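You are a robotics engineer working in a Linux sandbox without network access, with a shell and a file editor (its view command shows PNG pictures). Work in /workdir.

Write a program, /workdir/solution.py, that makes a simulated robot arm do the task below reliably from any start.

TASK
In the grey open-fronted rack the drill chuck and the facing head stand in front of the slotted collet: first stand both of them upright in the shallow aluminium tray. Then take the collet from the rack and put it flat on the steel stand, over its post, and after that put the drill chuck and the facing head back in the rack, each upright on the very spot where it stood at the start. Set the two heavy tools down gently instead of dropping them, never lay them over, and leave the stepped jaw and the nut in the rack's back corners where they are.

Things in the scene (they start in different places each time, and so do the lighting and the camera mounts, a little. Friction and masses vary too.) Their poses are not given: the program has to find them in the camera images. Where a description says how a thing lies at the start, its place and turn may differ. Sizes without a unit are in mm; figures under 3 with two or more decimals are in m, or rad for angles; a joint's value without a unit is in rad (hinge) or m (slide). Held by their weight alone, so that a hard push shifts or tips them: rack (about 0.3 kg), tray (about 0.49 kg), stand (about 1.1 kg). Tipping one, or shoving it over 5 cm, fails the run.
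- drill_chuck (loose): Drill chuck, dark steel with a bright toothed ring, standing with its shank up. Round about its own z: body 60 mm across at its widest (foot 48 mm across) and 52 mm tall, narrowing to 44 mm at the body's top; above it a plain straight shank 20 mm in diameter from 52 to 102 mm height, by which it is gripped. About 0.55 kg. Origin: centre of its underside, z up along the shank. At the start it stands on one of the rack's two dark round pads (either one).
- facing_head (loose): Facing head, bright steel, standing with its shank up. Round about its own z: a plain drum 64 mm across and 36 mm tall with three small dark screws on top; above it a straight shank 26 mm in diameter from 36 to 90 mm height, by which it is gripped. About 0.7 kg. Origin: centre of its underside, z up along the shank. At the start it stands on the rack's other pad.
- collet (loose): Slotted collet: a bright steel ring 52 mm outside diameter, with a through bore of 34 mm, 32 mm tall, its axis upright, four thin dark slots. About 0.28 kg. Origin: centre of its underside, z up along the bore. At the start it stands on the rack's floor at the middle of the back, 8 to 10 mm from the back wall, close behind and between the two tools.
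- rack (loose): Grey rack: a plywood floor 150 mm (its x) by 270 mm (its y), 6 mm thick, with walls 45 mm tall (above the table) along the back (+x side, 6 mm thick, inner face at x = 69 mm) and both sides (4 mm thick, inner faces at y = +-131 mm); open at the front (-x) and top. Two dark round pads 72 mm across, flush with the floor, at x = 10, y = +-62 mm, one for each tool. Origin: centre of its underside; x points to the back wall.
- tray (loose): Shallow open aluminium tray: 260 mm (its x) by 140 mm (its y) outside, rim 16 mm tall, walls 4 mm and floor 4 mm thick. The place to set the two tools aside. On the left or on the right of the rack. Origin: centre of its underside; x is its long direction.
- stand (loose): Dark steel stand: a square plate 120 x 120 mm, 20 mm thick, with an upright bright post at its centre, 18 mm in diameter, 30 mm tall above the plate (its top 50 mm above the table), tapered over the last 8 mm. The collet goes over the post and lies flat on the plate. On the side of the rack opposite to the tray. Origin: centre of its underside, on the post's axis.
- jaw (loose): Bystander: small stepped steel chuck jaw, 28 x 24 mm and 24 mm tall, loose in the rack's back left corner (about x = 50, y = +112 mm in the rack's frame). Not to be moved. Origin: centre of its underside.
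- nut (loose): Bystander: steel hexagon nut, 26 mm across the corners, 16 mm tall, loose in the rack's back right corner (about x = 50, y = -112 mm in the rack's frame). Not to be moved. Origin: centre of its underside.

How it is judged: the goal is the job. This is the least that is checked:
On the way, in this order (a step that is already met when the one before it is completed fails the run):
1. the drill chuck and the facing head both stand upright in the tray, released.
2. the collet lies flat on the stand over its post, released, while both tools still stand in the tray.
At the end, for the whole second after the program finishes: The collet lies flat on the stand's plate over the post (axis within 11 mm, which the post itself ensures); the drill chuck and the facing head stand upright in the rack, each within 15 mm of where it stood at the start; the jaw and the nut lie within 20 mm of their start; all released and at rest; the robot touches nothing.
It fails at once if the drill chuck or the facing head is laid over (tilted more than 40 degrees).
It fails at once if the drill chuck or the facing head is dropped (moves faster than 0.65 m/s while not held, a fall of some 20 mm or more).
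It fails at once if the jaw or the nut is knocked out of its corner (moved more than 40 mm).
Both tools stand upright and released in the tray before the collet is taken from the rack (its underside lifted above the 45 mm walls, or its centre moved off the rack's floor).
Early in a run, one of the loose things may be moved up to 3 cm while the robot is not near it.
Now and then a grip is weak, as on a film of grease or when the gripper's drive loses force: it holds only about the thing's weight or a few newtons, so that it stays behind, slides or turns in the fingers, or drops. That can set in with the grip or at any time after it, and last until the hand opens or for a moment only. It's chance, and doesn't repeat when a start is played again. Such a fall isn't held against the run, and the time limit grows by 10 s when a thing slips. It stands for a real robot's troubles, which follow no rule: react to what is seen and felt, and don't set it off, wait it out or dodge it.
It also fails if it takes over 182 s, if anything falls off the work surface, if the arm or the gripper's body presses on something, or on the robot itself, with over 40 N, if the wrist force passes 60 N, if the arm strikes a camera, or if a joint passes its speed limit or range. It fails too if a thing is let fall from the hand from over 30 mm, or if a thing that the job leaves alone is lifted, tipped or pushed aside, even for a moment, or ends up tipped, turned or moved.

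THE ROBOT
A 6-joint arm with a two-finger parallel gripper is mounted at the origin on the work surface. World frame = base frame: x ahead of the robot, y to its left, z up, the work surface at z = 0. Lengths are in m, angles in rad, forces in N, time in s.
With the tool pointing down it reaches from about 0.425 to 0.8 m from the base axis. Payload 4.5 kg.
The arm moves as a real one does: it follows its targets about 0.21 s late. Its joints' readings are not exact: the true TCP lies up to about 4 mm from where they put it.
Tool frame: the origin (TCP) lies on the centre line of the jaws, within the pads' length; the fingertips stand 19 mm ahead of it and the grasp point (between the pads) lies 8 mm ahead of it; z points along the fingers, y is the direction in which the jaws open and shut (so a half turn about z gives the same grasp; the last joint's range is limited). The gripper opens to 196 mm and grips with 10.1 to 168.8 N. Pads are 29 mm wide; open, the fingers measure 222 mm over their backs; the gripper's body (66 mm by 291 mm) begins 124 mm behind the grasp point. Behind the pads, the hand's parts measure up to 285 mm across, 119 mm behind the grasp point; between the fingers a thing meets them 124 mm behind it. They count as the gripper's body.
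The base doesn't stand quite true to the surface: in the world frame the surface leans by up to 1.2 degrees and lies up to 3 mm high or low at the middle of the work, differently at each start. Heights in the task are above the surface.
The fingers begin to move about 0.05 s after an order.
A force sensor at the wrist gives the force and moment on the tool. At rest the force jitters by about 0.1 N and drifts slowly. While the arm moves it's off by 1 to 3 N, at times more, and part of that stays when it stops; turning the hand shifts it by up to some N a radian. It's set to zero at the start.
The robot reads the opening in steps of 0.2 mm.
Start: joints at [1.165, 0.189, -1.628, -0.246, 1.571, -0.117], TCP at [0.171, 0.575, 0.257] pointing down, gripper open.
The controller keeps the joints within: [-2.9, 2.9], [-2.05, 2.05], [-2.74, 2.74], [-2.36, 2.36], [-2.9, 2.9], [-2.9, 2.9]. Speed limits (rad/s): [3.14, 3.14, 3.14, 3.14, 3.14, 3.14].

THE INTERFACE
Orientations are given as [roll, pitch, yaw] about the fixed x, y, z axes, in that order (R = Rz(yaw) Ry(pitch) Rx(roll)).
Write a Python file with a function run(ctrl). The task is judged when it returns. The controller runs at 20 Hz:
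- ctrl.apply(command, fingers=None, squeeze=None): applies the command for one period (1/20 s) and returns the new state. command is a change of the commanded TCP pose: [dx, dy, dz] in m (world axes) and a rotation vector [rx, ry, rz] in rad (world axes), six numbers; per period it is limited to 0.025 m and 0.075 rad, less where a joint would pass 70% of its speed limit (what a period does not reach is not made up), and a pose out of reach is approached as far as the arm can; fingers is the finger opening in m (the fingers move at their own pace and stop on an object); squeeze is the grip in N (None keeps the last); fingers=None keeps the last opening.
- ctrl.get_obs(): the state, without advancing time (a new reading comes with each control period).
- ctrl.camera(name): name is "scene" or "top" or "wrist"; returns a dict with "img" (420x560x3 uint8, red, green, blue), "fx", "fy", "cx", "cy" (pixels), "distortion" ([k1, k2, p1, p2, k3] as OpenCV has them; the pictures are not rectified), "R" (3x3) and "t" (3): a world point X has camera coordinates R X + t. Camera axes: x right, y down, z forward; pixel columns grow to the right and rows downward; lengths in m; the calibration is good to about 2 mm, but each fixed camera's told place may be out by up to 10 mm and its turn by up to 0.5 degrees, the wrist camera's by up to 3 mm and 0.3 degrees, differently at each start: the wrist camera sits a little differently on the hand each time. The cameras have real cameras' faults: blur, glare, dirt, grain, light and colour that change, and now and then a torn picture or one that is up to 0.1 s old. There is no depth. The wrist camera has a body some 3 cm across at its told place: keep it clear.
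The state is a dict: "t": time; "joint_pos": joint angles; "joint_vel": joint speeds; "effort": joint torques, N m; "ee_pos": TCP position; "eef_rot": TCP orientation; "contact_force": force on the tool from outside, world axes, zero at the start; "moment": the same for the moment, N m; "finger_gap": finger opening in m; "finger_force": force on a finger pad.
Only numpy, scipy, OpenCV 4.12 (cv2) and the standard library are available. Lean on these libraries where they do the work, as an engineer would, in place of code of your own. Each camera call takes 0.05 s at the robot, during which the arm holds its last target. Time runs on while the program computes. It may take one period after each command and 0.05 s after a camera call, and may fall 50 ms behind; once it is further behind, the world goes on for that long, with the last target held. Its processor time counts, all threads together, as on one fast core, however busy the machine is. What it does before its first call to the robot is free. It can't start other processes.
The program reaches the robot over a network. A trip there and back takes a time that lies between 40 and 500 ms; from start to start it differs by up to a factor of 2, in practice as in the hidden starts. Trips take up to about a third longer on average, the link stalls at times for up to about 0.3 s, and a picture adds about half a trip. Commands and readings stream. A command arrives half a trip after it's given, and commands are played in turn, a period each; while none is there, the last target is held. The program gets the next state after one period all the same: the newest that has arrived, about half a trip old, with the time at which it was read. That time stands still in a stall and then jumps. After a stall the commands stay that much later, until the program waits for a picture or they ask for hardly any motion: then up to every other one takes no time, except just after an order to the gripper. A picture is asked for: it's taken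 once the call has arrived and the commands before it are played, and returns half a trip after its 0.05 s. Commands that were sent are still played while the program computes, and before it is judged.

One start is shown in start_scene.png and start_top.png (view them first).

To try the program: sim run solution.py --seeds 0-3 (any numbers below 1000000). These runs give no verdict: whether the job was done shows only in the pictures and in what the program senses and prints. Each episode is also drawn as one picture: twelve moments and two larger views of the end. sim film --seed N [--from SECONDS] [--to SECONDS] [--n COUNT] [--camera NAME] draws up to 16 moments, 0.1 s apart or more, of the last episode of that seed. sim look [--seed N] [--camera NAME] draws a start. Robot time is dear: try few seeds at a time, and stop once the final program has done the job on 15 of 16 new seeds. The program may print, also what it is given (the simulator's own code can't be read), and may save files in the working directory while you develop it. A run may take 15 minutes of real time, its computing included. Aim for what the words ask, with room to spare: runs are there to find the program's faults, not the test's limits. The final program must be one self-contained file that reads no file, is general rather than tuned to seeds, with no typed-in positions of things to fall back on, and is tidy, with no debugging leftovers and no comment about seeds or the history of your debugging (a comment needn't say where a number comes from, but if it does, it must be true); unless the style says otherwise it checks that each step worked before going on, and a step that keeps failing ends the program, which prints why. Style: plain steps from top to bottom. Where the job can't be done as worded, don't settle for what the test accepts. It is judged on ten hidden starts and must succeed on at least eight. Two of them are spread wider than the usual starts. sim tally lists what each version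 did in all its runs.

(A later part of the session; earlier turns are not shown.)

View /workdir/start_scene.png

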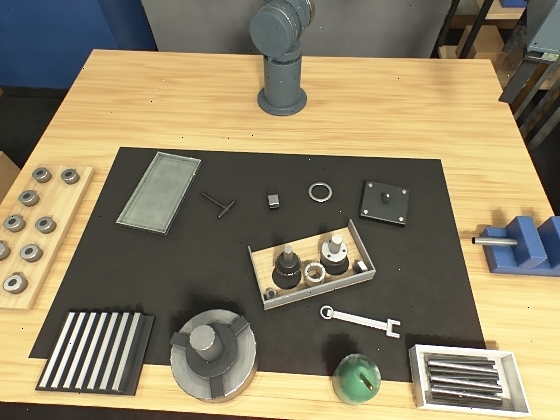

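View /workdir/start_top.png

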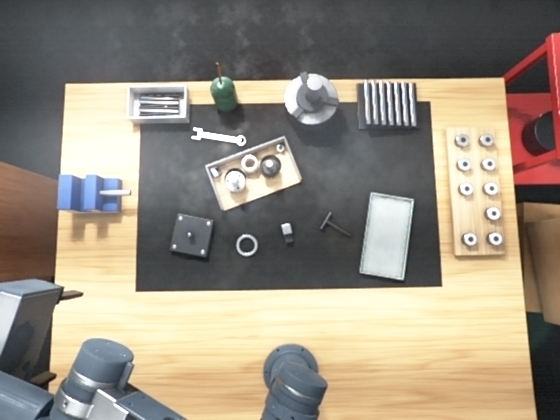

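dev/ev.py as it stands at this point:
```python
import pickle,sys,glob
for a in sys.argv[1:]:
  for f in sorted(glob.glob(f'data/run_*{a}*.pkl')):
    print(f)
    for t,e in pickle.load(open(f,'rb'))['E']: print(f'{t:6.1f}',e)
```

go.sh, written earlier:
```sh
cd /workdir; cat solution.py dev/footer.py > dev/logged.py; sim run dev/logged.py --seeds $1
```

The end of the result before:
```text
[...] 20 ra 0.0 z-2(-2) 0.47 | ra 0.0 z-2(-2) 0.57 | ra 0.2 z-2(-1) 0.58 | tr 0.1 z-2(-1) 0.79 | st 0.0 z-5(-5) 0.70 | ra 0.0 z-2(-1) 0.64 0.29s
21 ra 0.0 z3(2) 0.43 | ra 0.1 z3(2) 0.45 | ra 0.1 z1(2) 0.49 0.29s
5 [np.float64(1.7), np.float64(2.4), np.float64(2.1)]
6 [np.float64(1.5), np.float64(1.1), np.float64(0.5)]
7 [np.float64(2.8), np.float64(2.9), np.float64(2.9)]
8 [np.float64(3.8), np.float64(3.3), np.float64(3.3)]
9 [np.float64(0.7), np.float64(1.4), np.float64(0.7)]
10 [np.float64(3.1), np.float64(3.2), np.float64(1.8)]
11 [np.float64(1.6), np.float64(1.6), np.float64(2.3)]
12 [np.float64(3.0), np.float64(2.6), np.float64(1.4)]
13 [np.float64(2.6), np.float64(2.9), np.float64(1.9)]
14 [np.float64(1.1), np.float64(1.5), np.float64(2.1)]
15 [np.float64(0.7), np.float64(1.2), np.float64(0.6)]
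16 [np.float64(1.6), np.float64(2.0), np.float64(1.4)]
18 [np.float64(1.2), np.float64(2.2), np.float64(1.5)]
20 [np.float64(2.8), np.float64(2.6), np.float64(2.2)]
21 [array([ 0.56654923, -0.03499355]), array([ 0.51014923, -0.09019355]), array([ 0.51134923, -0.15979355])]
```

```bash
cd /workdir; bash dev/go.sh 506; python3 dev/ev.py 022 | grep -E "measure|^ *[0-9.]+ z " | cut -c1-135 | awk '/ z \[/||NR%2==0'
```

```text
seed 506: ran (108.6 s, 3.92 s of it while the program computed)
  peaks (forces smoothed over 0.04 s; joint_speed as a share of its limit): {'wrist_N': 11.74, 'joint_speed': 0.47}
  printed:
    [107.0] Done.
    data/run_022_1cd3.pkl
seed 506 drawn, picture: /workdir/pics/film_50_506.png
1 run
   5.7 measure 8 rack [ 0.5384 -0.0924] d [4.4476 3.6377] z 2.4 yaw -0.337 score 0.38
   9.5 measure 10 rack [ 0.5355 -0.0919] d [-2.9915  0.4155] z 2.4 yaw -0.341 score 0.47
  12.0 measure 12 rack [ 0.5367 -0.0929] d [ 1.2208 -1.0071] z 2.4 yaw -0.334 score 0.46
  15.5 measure 18 tray [ 0.476  -0.4091] d [6.0215 6.9328] z 6.3 yaw -0.114 score 0.76
  18.1 measure 20 facing head [ 0.5123 -0.1587] d [ 0.4727 -0.1782] z 8.4 yaw 0.250 score 0.47
  22.7 z [ 0.5123 -0.1587  0.0815] dz 0.0 [-0.0282  0.022   0.9274] 0.025272 None
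  29.8 z [ 0.4271 -0.4042  0.084 ] dz 0.1 [-1.0872  1.9699  6.9095] 0.025272 True
  32.2 measure 22 facing head [ 0.4279 -0.4041] d [ 1.5599 -0.7617] z 10.4 yaw 1.947 score 0.50
  34.4 measure 24 drill chuck [ 0.5673 -0.0327] d [0.3109 1.0146] z 8.4 yaw 0.053 score 0.59
  38.9 z [ 0.5674 -0.0325  0.0934] dz 0.0 [ 0.9504  0.2973 -0.6881] 0.019188 None
  46.4 z [ 0.5266 -0.4153  0.0982] dz 2.1 [-1.7587  1.8136  7.5588] 0.019188 True
  48.7 measure 26 drill chuck [ 0.5274 -0.4138] d [1.7416 0.9973] z 12.5 yaw -0.023 score 0.59
  52.2 measure 28 stand [0.4854 0.3421] d [25.355  -5.8837] z -6.0 yaw 0.049 score 0.67
  54.8 measure 30 collet [ 0.5103 -0.0885] d [-0.3379  0.39  ] z 8.4 yaw 0.083 score 0.72
  59.6 z [ 0.5104 -0.0886  0.0394] dz 0.0 [0.0031 0.0404 0.116 ] 0.050544 None
  67.5 z [0.4865 0.3427 0.0454] dz -0.2 [-1.0372 -0.8477  9.2535] 0.050544 True
  70.1 measure 32 collet [0.4861 0.3438] d [0.8161 1.7317] z 13.8 yaw -0.015 score 0.73
  72.6 measure 34 rack [ 0.537 -0.091] d [-0.0067  0.3407] z 2.4 yaw -0.338 score 0.52
  75.0 measure 36 drill chuck [ 0.5275 -0.4139] d [-0.0245 -0.1404] z 12.5 yaw 0.028 score 0.61
  79.5 z [ 0.5274 -0.4142  0.0975] dz 0.0 [0.0772 0.0546 1.1905] 0.019188 None
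  87.9 z [ 0.5687 -0.0327  0.0928] dz -1.3 [-3.7886  1.957   9.4979] 0.019188 True
  90.2 measure 38 drill chuck [ 0.569  -0.0308] d [1.4849 1.7051] z 7.1 yaw 0.077 score 0.59
  92.5 measure 40 facing head [ 0.4277 -0.4041] d [-0.1367 -0.0026] z 10.4 yaw 1.930 score 0.53
  97.1 z [ 0.4278 -0.4042  0.0834] dz 0.0 [0.5289 0.8758 0.7171] 0.025272 None
 104.2 z [ 0.5131 -0.1587  0.0808] dz 0.1 [-2.4463  2.5558  7.4698] 0.025272 True
 106.6 measure 42 facing head [ 0.5129 -0.1579] d [0.945  0.4041] z 7.2 yaw 0.249 score 0.48
```

```bash
cd /workdir; md5sum solution.py; sim run solution.py --seeds 600-607 | grep -v drawn
```

```text
c3644c057aff6f348547eaac67c57a34  solution.py
seed 600: ran (107.72 s, 4.12 s of it while the program computed)
  peaks (forces smoothed over 0.04 s; joint_speed as a share of its limit): {'wrist_N': 11.22, 'joint_speed': 0.47}
  printed:
    Done.
seed 601: ran (109.12 s, 3.98 s of it while the program computed)
  peaks (forces smoothed over 0.04 s; joint_speed as a share of its limit): {'wrist_N': 10.38, 'joint_speed': 0.46}
  printed:
    Done.
seed 602: ran (104.23 s, 4.15 s of it while the program computed)
  peaks (forces smoothed over 0.04 s; joint_speed as a share of its limit): {'wrist_N': 8.23, 'joint_speed': 0.46}
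  printed:
    Done.
seed 603: ran (112.32 s, 4.06 s of it while the program computed)
  peaks (forces smoothed over 0.04 s; joint_speed as a share of its limit): {'wrist_N': 10.35, 'joint_speed': 0.45}
  printed:
    Done.
seed 604: ran (104.14 s, 4.17 s of it while the program computed)
  peaks (forces smoothed over 0.04 s; joint_speed as a share of its limit): {'wrist_N': 10.31, 'joint_speed': 0.46}
  printed:
    Done.
seed 605: ran (111.57 s, 4.14 s of it while the program computed)
  peaks (forces smoothed over 0.04 s; joint_speed as a share of its limit): {'wrist_N': 9.38, 'joint_speed': 0.46}
  printed:
    Done.
seed 606: ran (106.22 s, 3.95 s of it while the program computed)
  peaks (forces smoothed over 0.04 s; joint_speed as a share of its limit): {'wrist_N': 9.45, 'joint_speed': 0.46}
  printed:
    Done.
seed 607: ran (108.44 s, 4.12 s of it while the program computed)
  peaks (forces smoothed over 0.04 s; joint_speed as a share of its limit): {'wrist_N': 8.47, 'joint_speed': 0.46}
  printed:
    Done.
8 run
```

```bash
cd /workdir; sim run solution.py --seeds 608-615 | grep -v drawn; python3 - <<'E'
import cv2,glob,numpy as np
T=[]
for s in range(600,616):
    im=cv2.imread(glob.glob(f'pics/film_*_{s}.png')[0])
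    a=cv2.resize(im[50:190,20:280],None,fx=1.5,fy=1.5); m=cv2.resize(im[225+50:225+190,900+20:900+280],None,fx=1.5,fy=1.5); b=cv2.resize(im[450+50:450+190,920:1180],None,fx=1.5,fy=1.5)
    w=cv2.resize(im[675:975,0:600],(420,210)); t=cv2.resize(im[790:1010,700:1100],(382,210))
    r=np.hstack([a,m,b,w,t]); cv2.putText(r,str(s),(3,18),0,.7,(0,0,255),2); T.append(r)
cv2.imwrite('m.png',np.vstack(T[:8])); cv2.imwrite('m2.png',np.vstack(T[8:]))
E
```

View /workdir/m.png

View /workdir/m2.png

```text
seed 608: ran (104.92 s, 3.99 s of it while the program computed)
  peaks (forces smoothed over 0.04 s; joint_speed as a share of its limit): {'wrist_N': 9.54, 'joint_speed': 0.46}
  printed:
    Done.
seed 609: ran (102.52 s, 3.97 s of it while the program computed)
  peaks (forces smoothed over 0.04 s; joint_speed as a share of its limit): {'wrist_N': 10.59, 'joint_speed': 0.47}
  printed:
    Done.
seed 610: ran (105.93 s, 4.14 s of it while the program computed)
  peaks (forces smoothed over 0.04 s; joint_speed as a share of its limit): {'wrist_N': 11.01, 'joint_speed': 0.46}
  printed:
    Done.
seed 611: ran (101.72 s, 4.17 s of it while the program computed)
  peaks (forces smoothed over 0.04 s; joint_speed as a share of its limit): {'wrist_N': 11.16, 'joint_speed': 0.56}
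  printed:
    Done.
seed 612: ran (107.1 s, 3.98 s of it while the program computed)
  peaks (forces smoothed over 0.04 s; joint_speed as a share of its limit): {'wrist_N': 10.5, 'joint_speed': 0.47}
  printed:
    Done.
seed 613: ran (107.08 s, 3.96 s of it while the program computed)
  peaks (forces smoothed over 0.04 s; joint_speed as a share of its limit): {'wrist_N': 10.52, 'joint_speed': 0.47}
  printed:
    Done.
seed 614: ran (106.27 s, 4.06 s of it while the program computed)
  peaks (forces smoothed over 0.04 s; joint_speed as a share of its limit): {'wrist_N': 9.28, 'joint_speed': 0.47}
  printed:
    Done.
seed 615: ran (111.29 s, 4.03 s of it while the program computed)
  peaks (forces smoothed over 0.04 s; joint_speed as a share of its limit): {'wrist_N': 9.97, 'joint_speed': 0.46}
  printed:
    Done.
8 run
```

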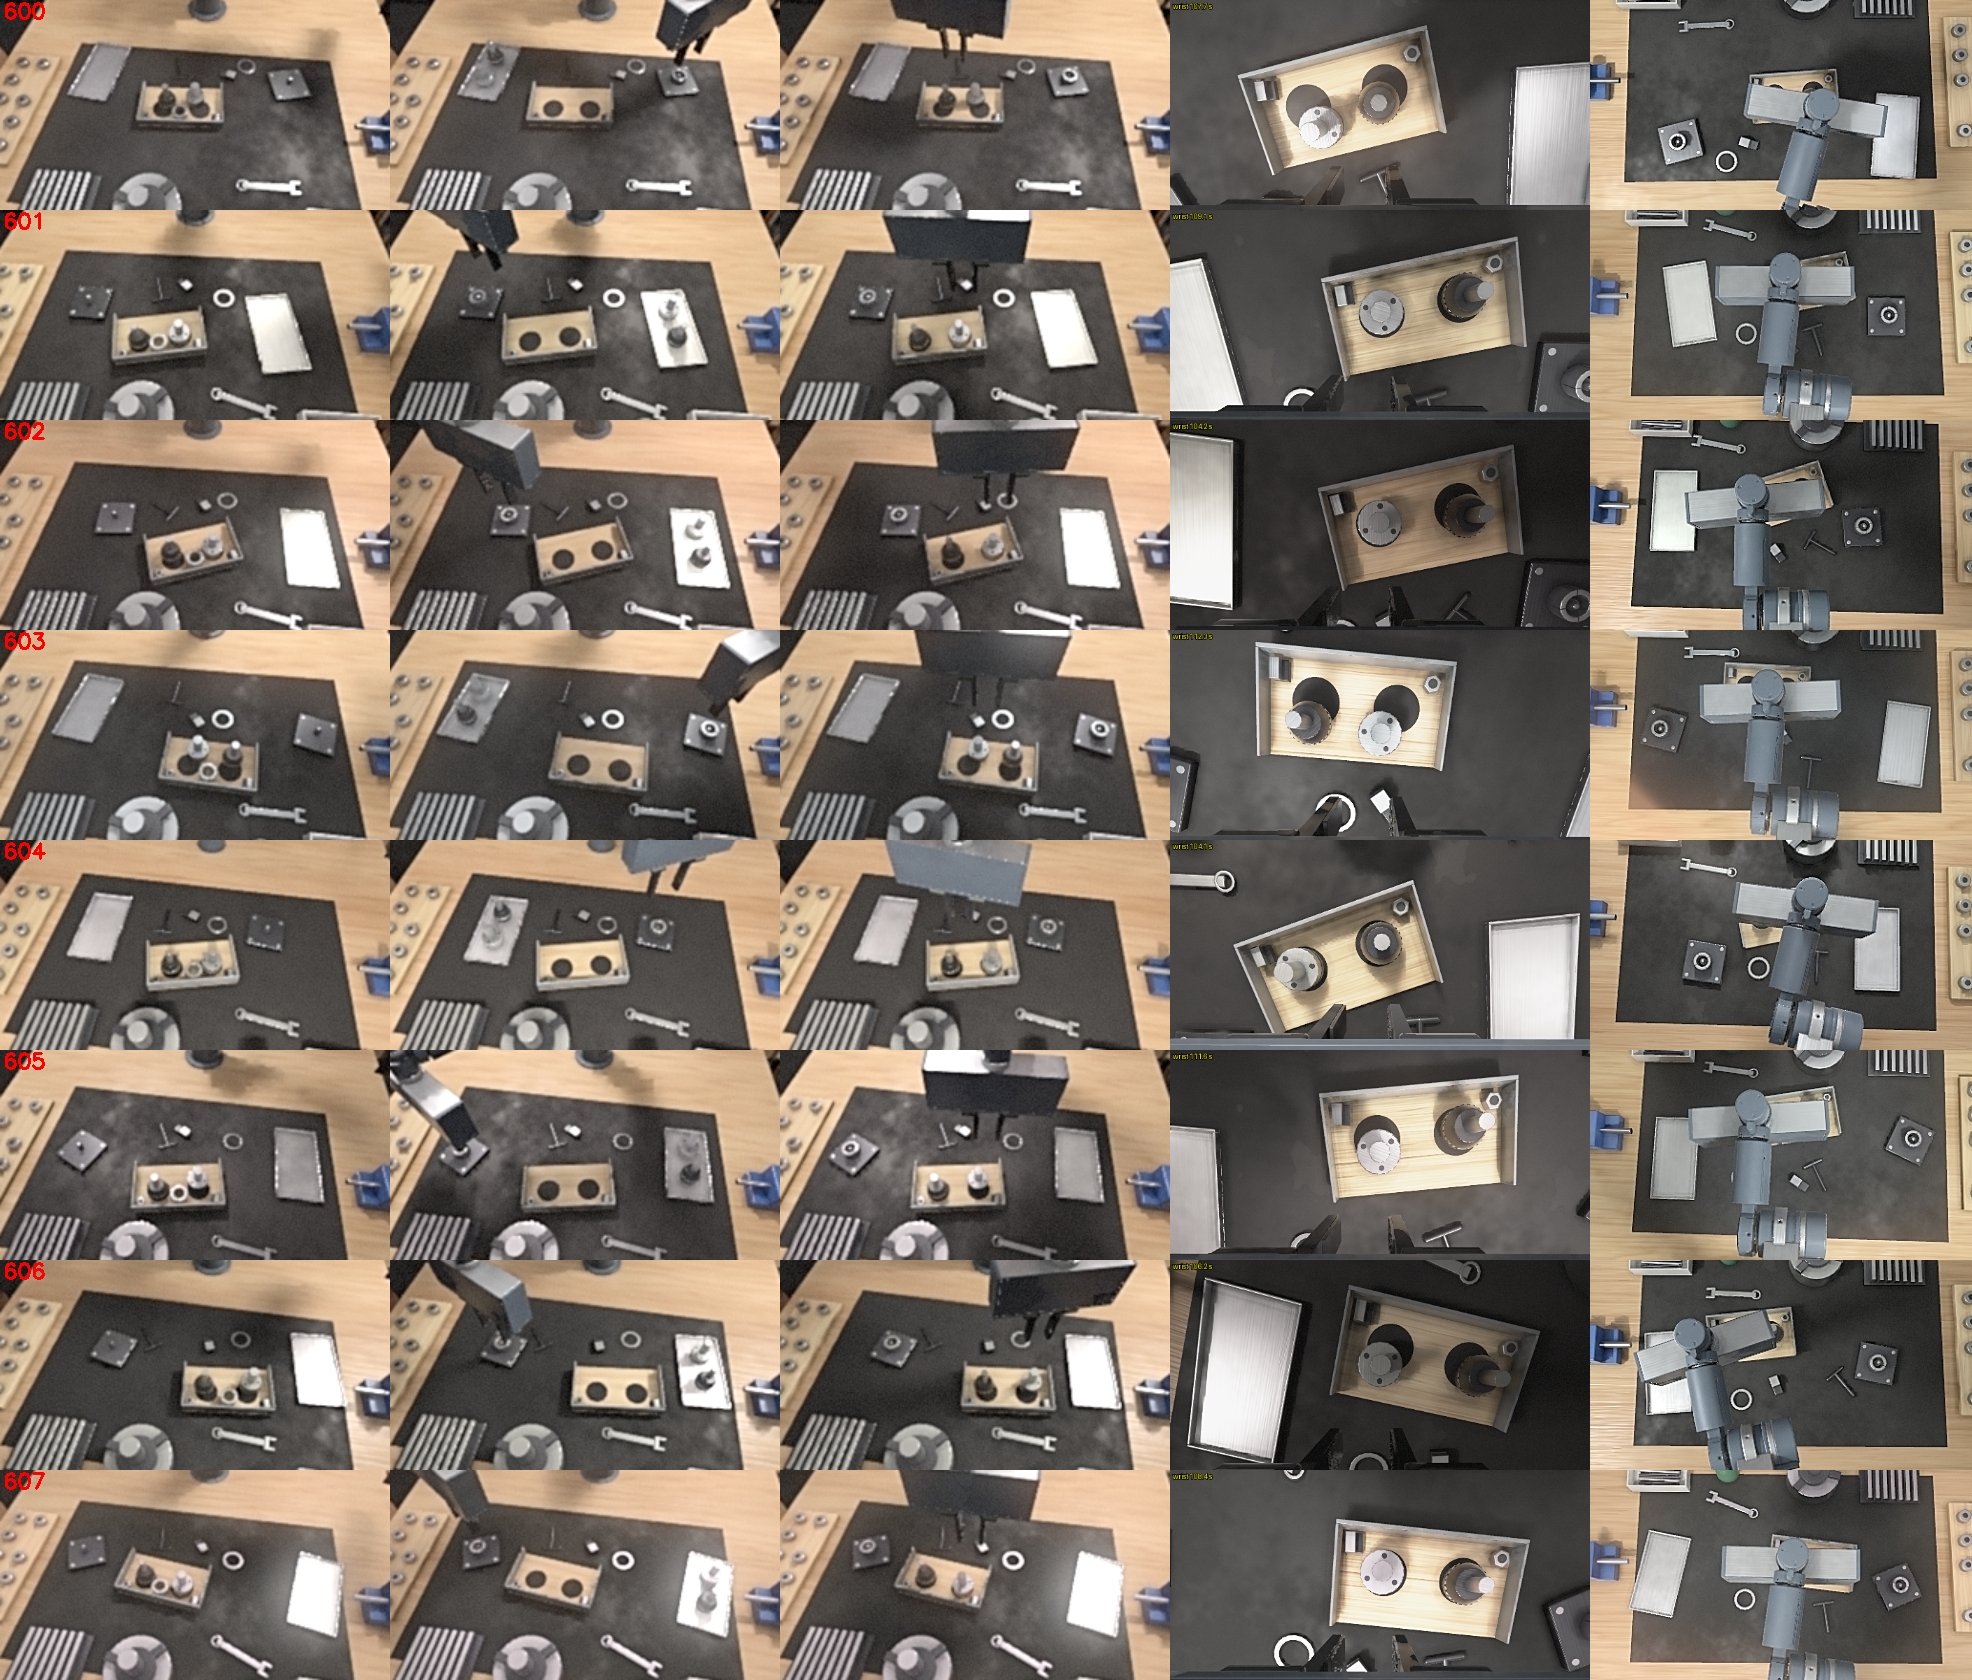

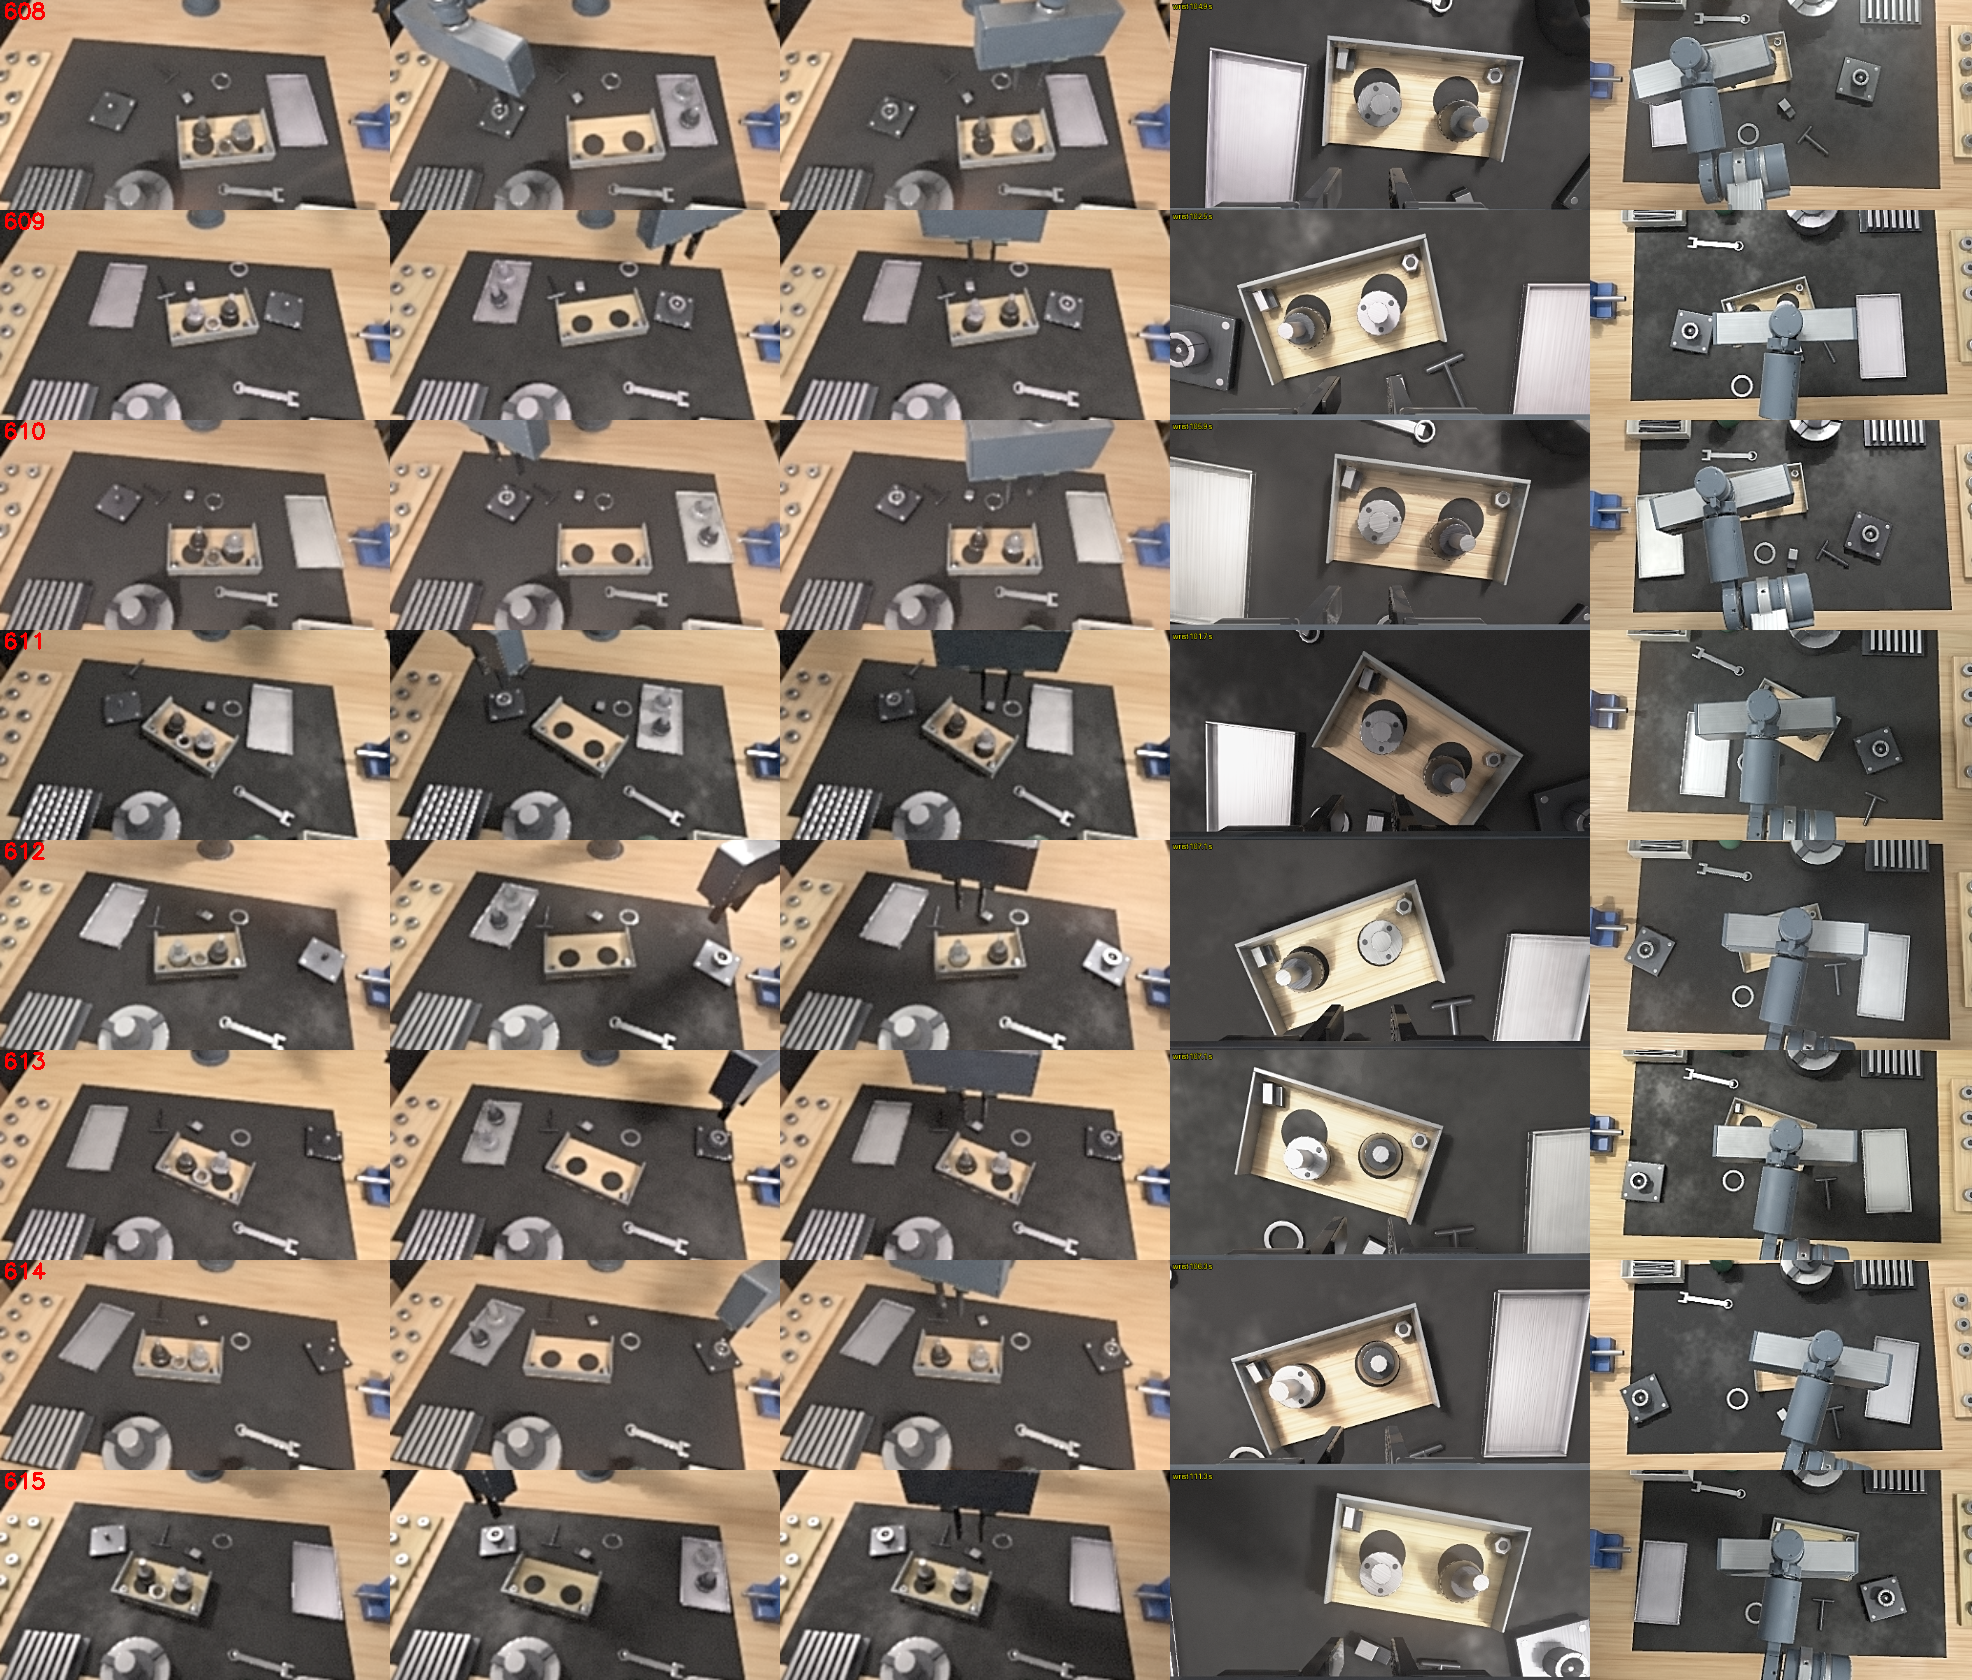

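```bash
cd /workdir; md5sum solution.py; sim tally | tail -40; grep -nE "open\(|pickle|seed|debug" solution.py; sed -n '/^def set_down/,$p' solution.py
```

```text
c3644c057aff6f348547eaac67c57a34  solution.py
versions 1-3: 6 runs
version 4, dev/logged.py: 4 runs, on seeds 2-3,5-6; peak wrist force 11 N, highest fall 0 mm, largest shift of a thing to be left alone 2 mm
version 5, dev/logged.py: 8 runs, on seeds 200-207; peak wrist force 10 N, highest fall 0 mm, largest shift of a thing to be left alone 2 mm
version 6, dev/injected.py: 1 runs, on seeds 207; peak wrist force 9 N, highest fall 33 mm, largest shift of a thing to be left alone 332 mm
version 7, solution.py: 10 runs, on seeds 300-309; peak wrist force 28 N, highest fall 0 mm, largest shift of a thing to be left alone 3 mm
version 8, dev/logged.py: 1 runs, on seeds 305; peak wrist force 28 N, highest fall 0 mm, largest shift of a thing to be left alone 3 mm
version 9, solution.py: 4 runs, on seeds 400-403; peak wrist force 12 N, highest fall 0 mm, largest shift of a thing to be left alone 284 mm
version 10, dev/logged.py: 1 runs, on seeds 400; peak wrist force 11 N, highest fall 0 mm, largest shift of a thing to be left alone 284 mm
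version 11, dev/logged.py: 1 runs, on seeds 400; peak wrist force 12 N, highest fall 0 mm, largest shift of a thing to be left alone 2 mm
version 12, solution.py: 12 runs, on seeds 500-511; peak wrist force 14 N, highest fall 0 mm, largest shift of a thing to be left alone 2 mm
version 13, dev/logged.py: 1 runs, on seeds 506; peak wrist force 1 N, highest fall 0 mm, largest shift of a thing to be left alone 0 mm
version 14, dev/logged.py: 1 runs, on seeds 506; peak wrist force 12 N, highest fall 0 mm, largest shift of a thing to be left alone 2 mm
version 15, solution.py as it stands: 16 runs, on seeds 600-615; peak wrist force 11 N, highest fall 0 mm, largest shift of a thing to be left alone 2 mm
def set_down(arm, part, z):
    """Lower the held part until it touches something, the last bit very slowly.

    Tells whether that is the surface at about z, allowing that the part may have slid down
    in the fingers. If so, the part's place is noted, with the height that was felt.
    """
    level = z + part.grip_height + FINGERTIP
    rest = arm.force()[2]
    if not (arm.lower(level + 0.006, 0.008, rest) or arm.lower(level - 0.025, 0.002, rest)):
        raise Failure(f"the {part.name} finds nothing to stand on")
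    early = arm.pos[2] - level
    if early > part.height - part.grip_height:
        return False
    part.xy, part.z = arm.pos[:2], z + min(early, 0.005)
    return True


def carry(arm, scene, part, xy, z):
    """Take the held part up, across and down. Tells whether it now stands at xy, z."""
    height = carry_height(scene, part, arm.pos[:2], xy) + part.grip_height + FINGERTIP
    arm.glide(arm.pos[:2], height, speed=0.1)
    arm.settle(0.005)
    if not arm.grips_firmly():
        if set_down(arm, part, scene.floor_at(arm.pos[:2])):
            raise BadGrip(f"the grip on the {part.name} has gone weak")
        raise Failure(f"the {part.name} is held weakly and cannot be set down")
    arm.move(xy, height, hand_yaw(scene, part, xy, z), speed=0.17)
    return set_down(arm, part, z)


def let_go(arm, part):
    """Open the fingers and take the hand straight up."""
    arm.held, arm.fingers = None, arm.obs["finger_gap"]
    if not arm.set_fingers(open_width(part), 0.08, expected=open_width(part)):
        raise Failure("the fingers do not open")
    arm.glide(arm.pos[:2], LOOK_HEIGHT, speed=0.15)


def transfer(arm, scene, part, fixture, spot, tolerance):
    """Put a part on a spot of a fixture, and see that it stands there."""
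    for _ in range(TRIES):
        goal, slipped = fixture.point(*spot), False
        try:
            pick(arm, scene, part)
            if carry(arm, scene, part, goal, fixture.floor):
                fixture.z += part.z - fixture.floor         # touch tells the height better than sight
            else:
                print(f"The {part.name} does not seat on the {fixture.name}; taking it back.")
                if not carry(arm, scene, part, part.xy, part.z):
                    raise Failure(f"the {part.name} cannot be set down")
        except BadGrip as trouble:
            print(f"Trying again: {trouble}.")
            slipped = True
        let_go(arm, part)
        check_part(arm, scene, part, 0.11 if slipped else 0.04)
        if distance(part.xy, goal) < tolerance:
            return
        if not slipped:
            arm.look(fixture, 0.04)
    raise Failure(f"the {part.name} is still not in its place after {TRIES} tries")


def retry(step, *args):
    """Try a step that only looks, up to three times."""
    for _ in range(2):
        try:
            return step(*args)
        except Failure as trouble:
            print(f"Trying again: {trouble}.")
    return step(*args)


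def do_job(ctrl):
    arm = Arm(ctrl)
    chuck = Part("drill chuck", radius=0.030, height=0.102, grip_width=0.020, grip_height=0.066)
    head = Part("facing head", radius=0.032, height=0.090, grip_width=0.026, grip_height=0.054)
    collet = Part("collet", radius=0.026, height=0.032, grip_width=0.052, grip_height=0.012)
    parts = [chuck, collet, head]       # searched for in this order, the most distinct first

    # 1. Find everything.
    rack, tray, stand = retry(survey, ctrl)
    scene = Scene(rack, tray, stand, parts)
    retry(calibrate, arm, rack)
    tray.z = stand.z = rack.z
    retry(find_parts, arm, rack, parts)
    tools = sorted([chuck, head], key=lambda tool: distance(tool.xy, tray.xy))

    # 2. Note where each tool stands and put it in the tray: the nearer one first, at the far end.
    arm.look(tray, 0.07)
    homes = []
    for tool, spot in zip(tools, tray_spots(tray, rack)):
        check_part(arm, scene, tool)
        homes.append(rack.local(tool.xy))
        transfer(arm, scene, tool, tray, spot, tolerance=0.015)

    # 3. Put the collet over the post.
    arm.look(stand, 0.07)
    check_part(arm, scene, collet)
    transfer(arm, scene, collet, stand, (0, 0), tolerance=0.010)

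    # 4. Put the tools back, the last one out first.
    arm.look(rack, 0.04)
    for tool, home in zip(tools[::-1], homes[::-1]):
        check_part(arm, scene, tool)
        transfer(arm, scene, tool, rack, home, tolerance=0.006)


def run(ctrl):
    try:
        do_job(ctrl)
        print("Done.")
    except Failure as trouble:
        print(f"Stopped: {trouble}.")
```

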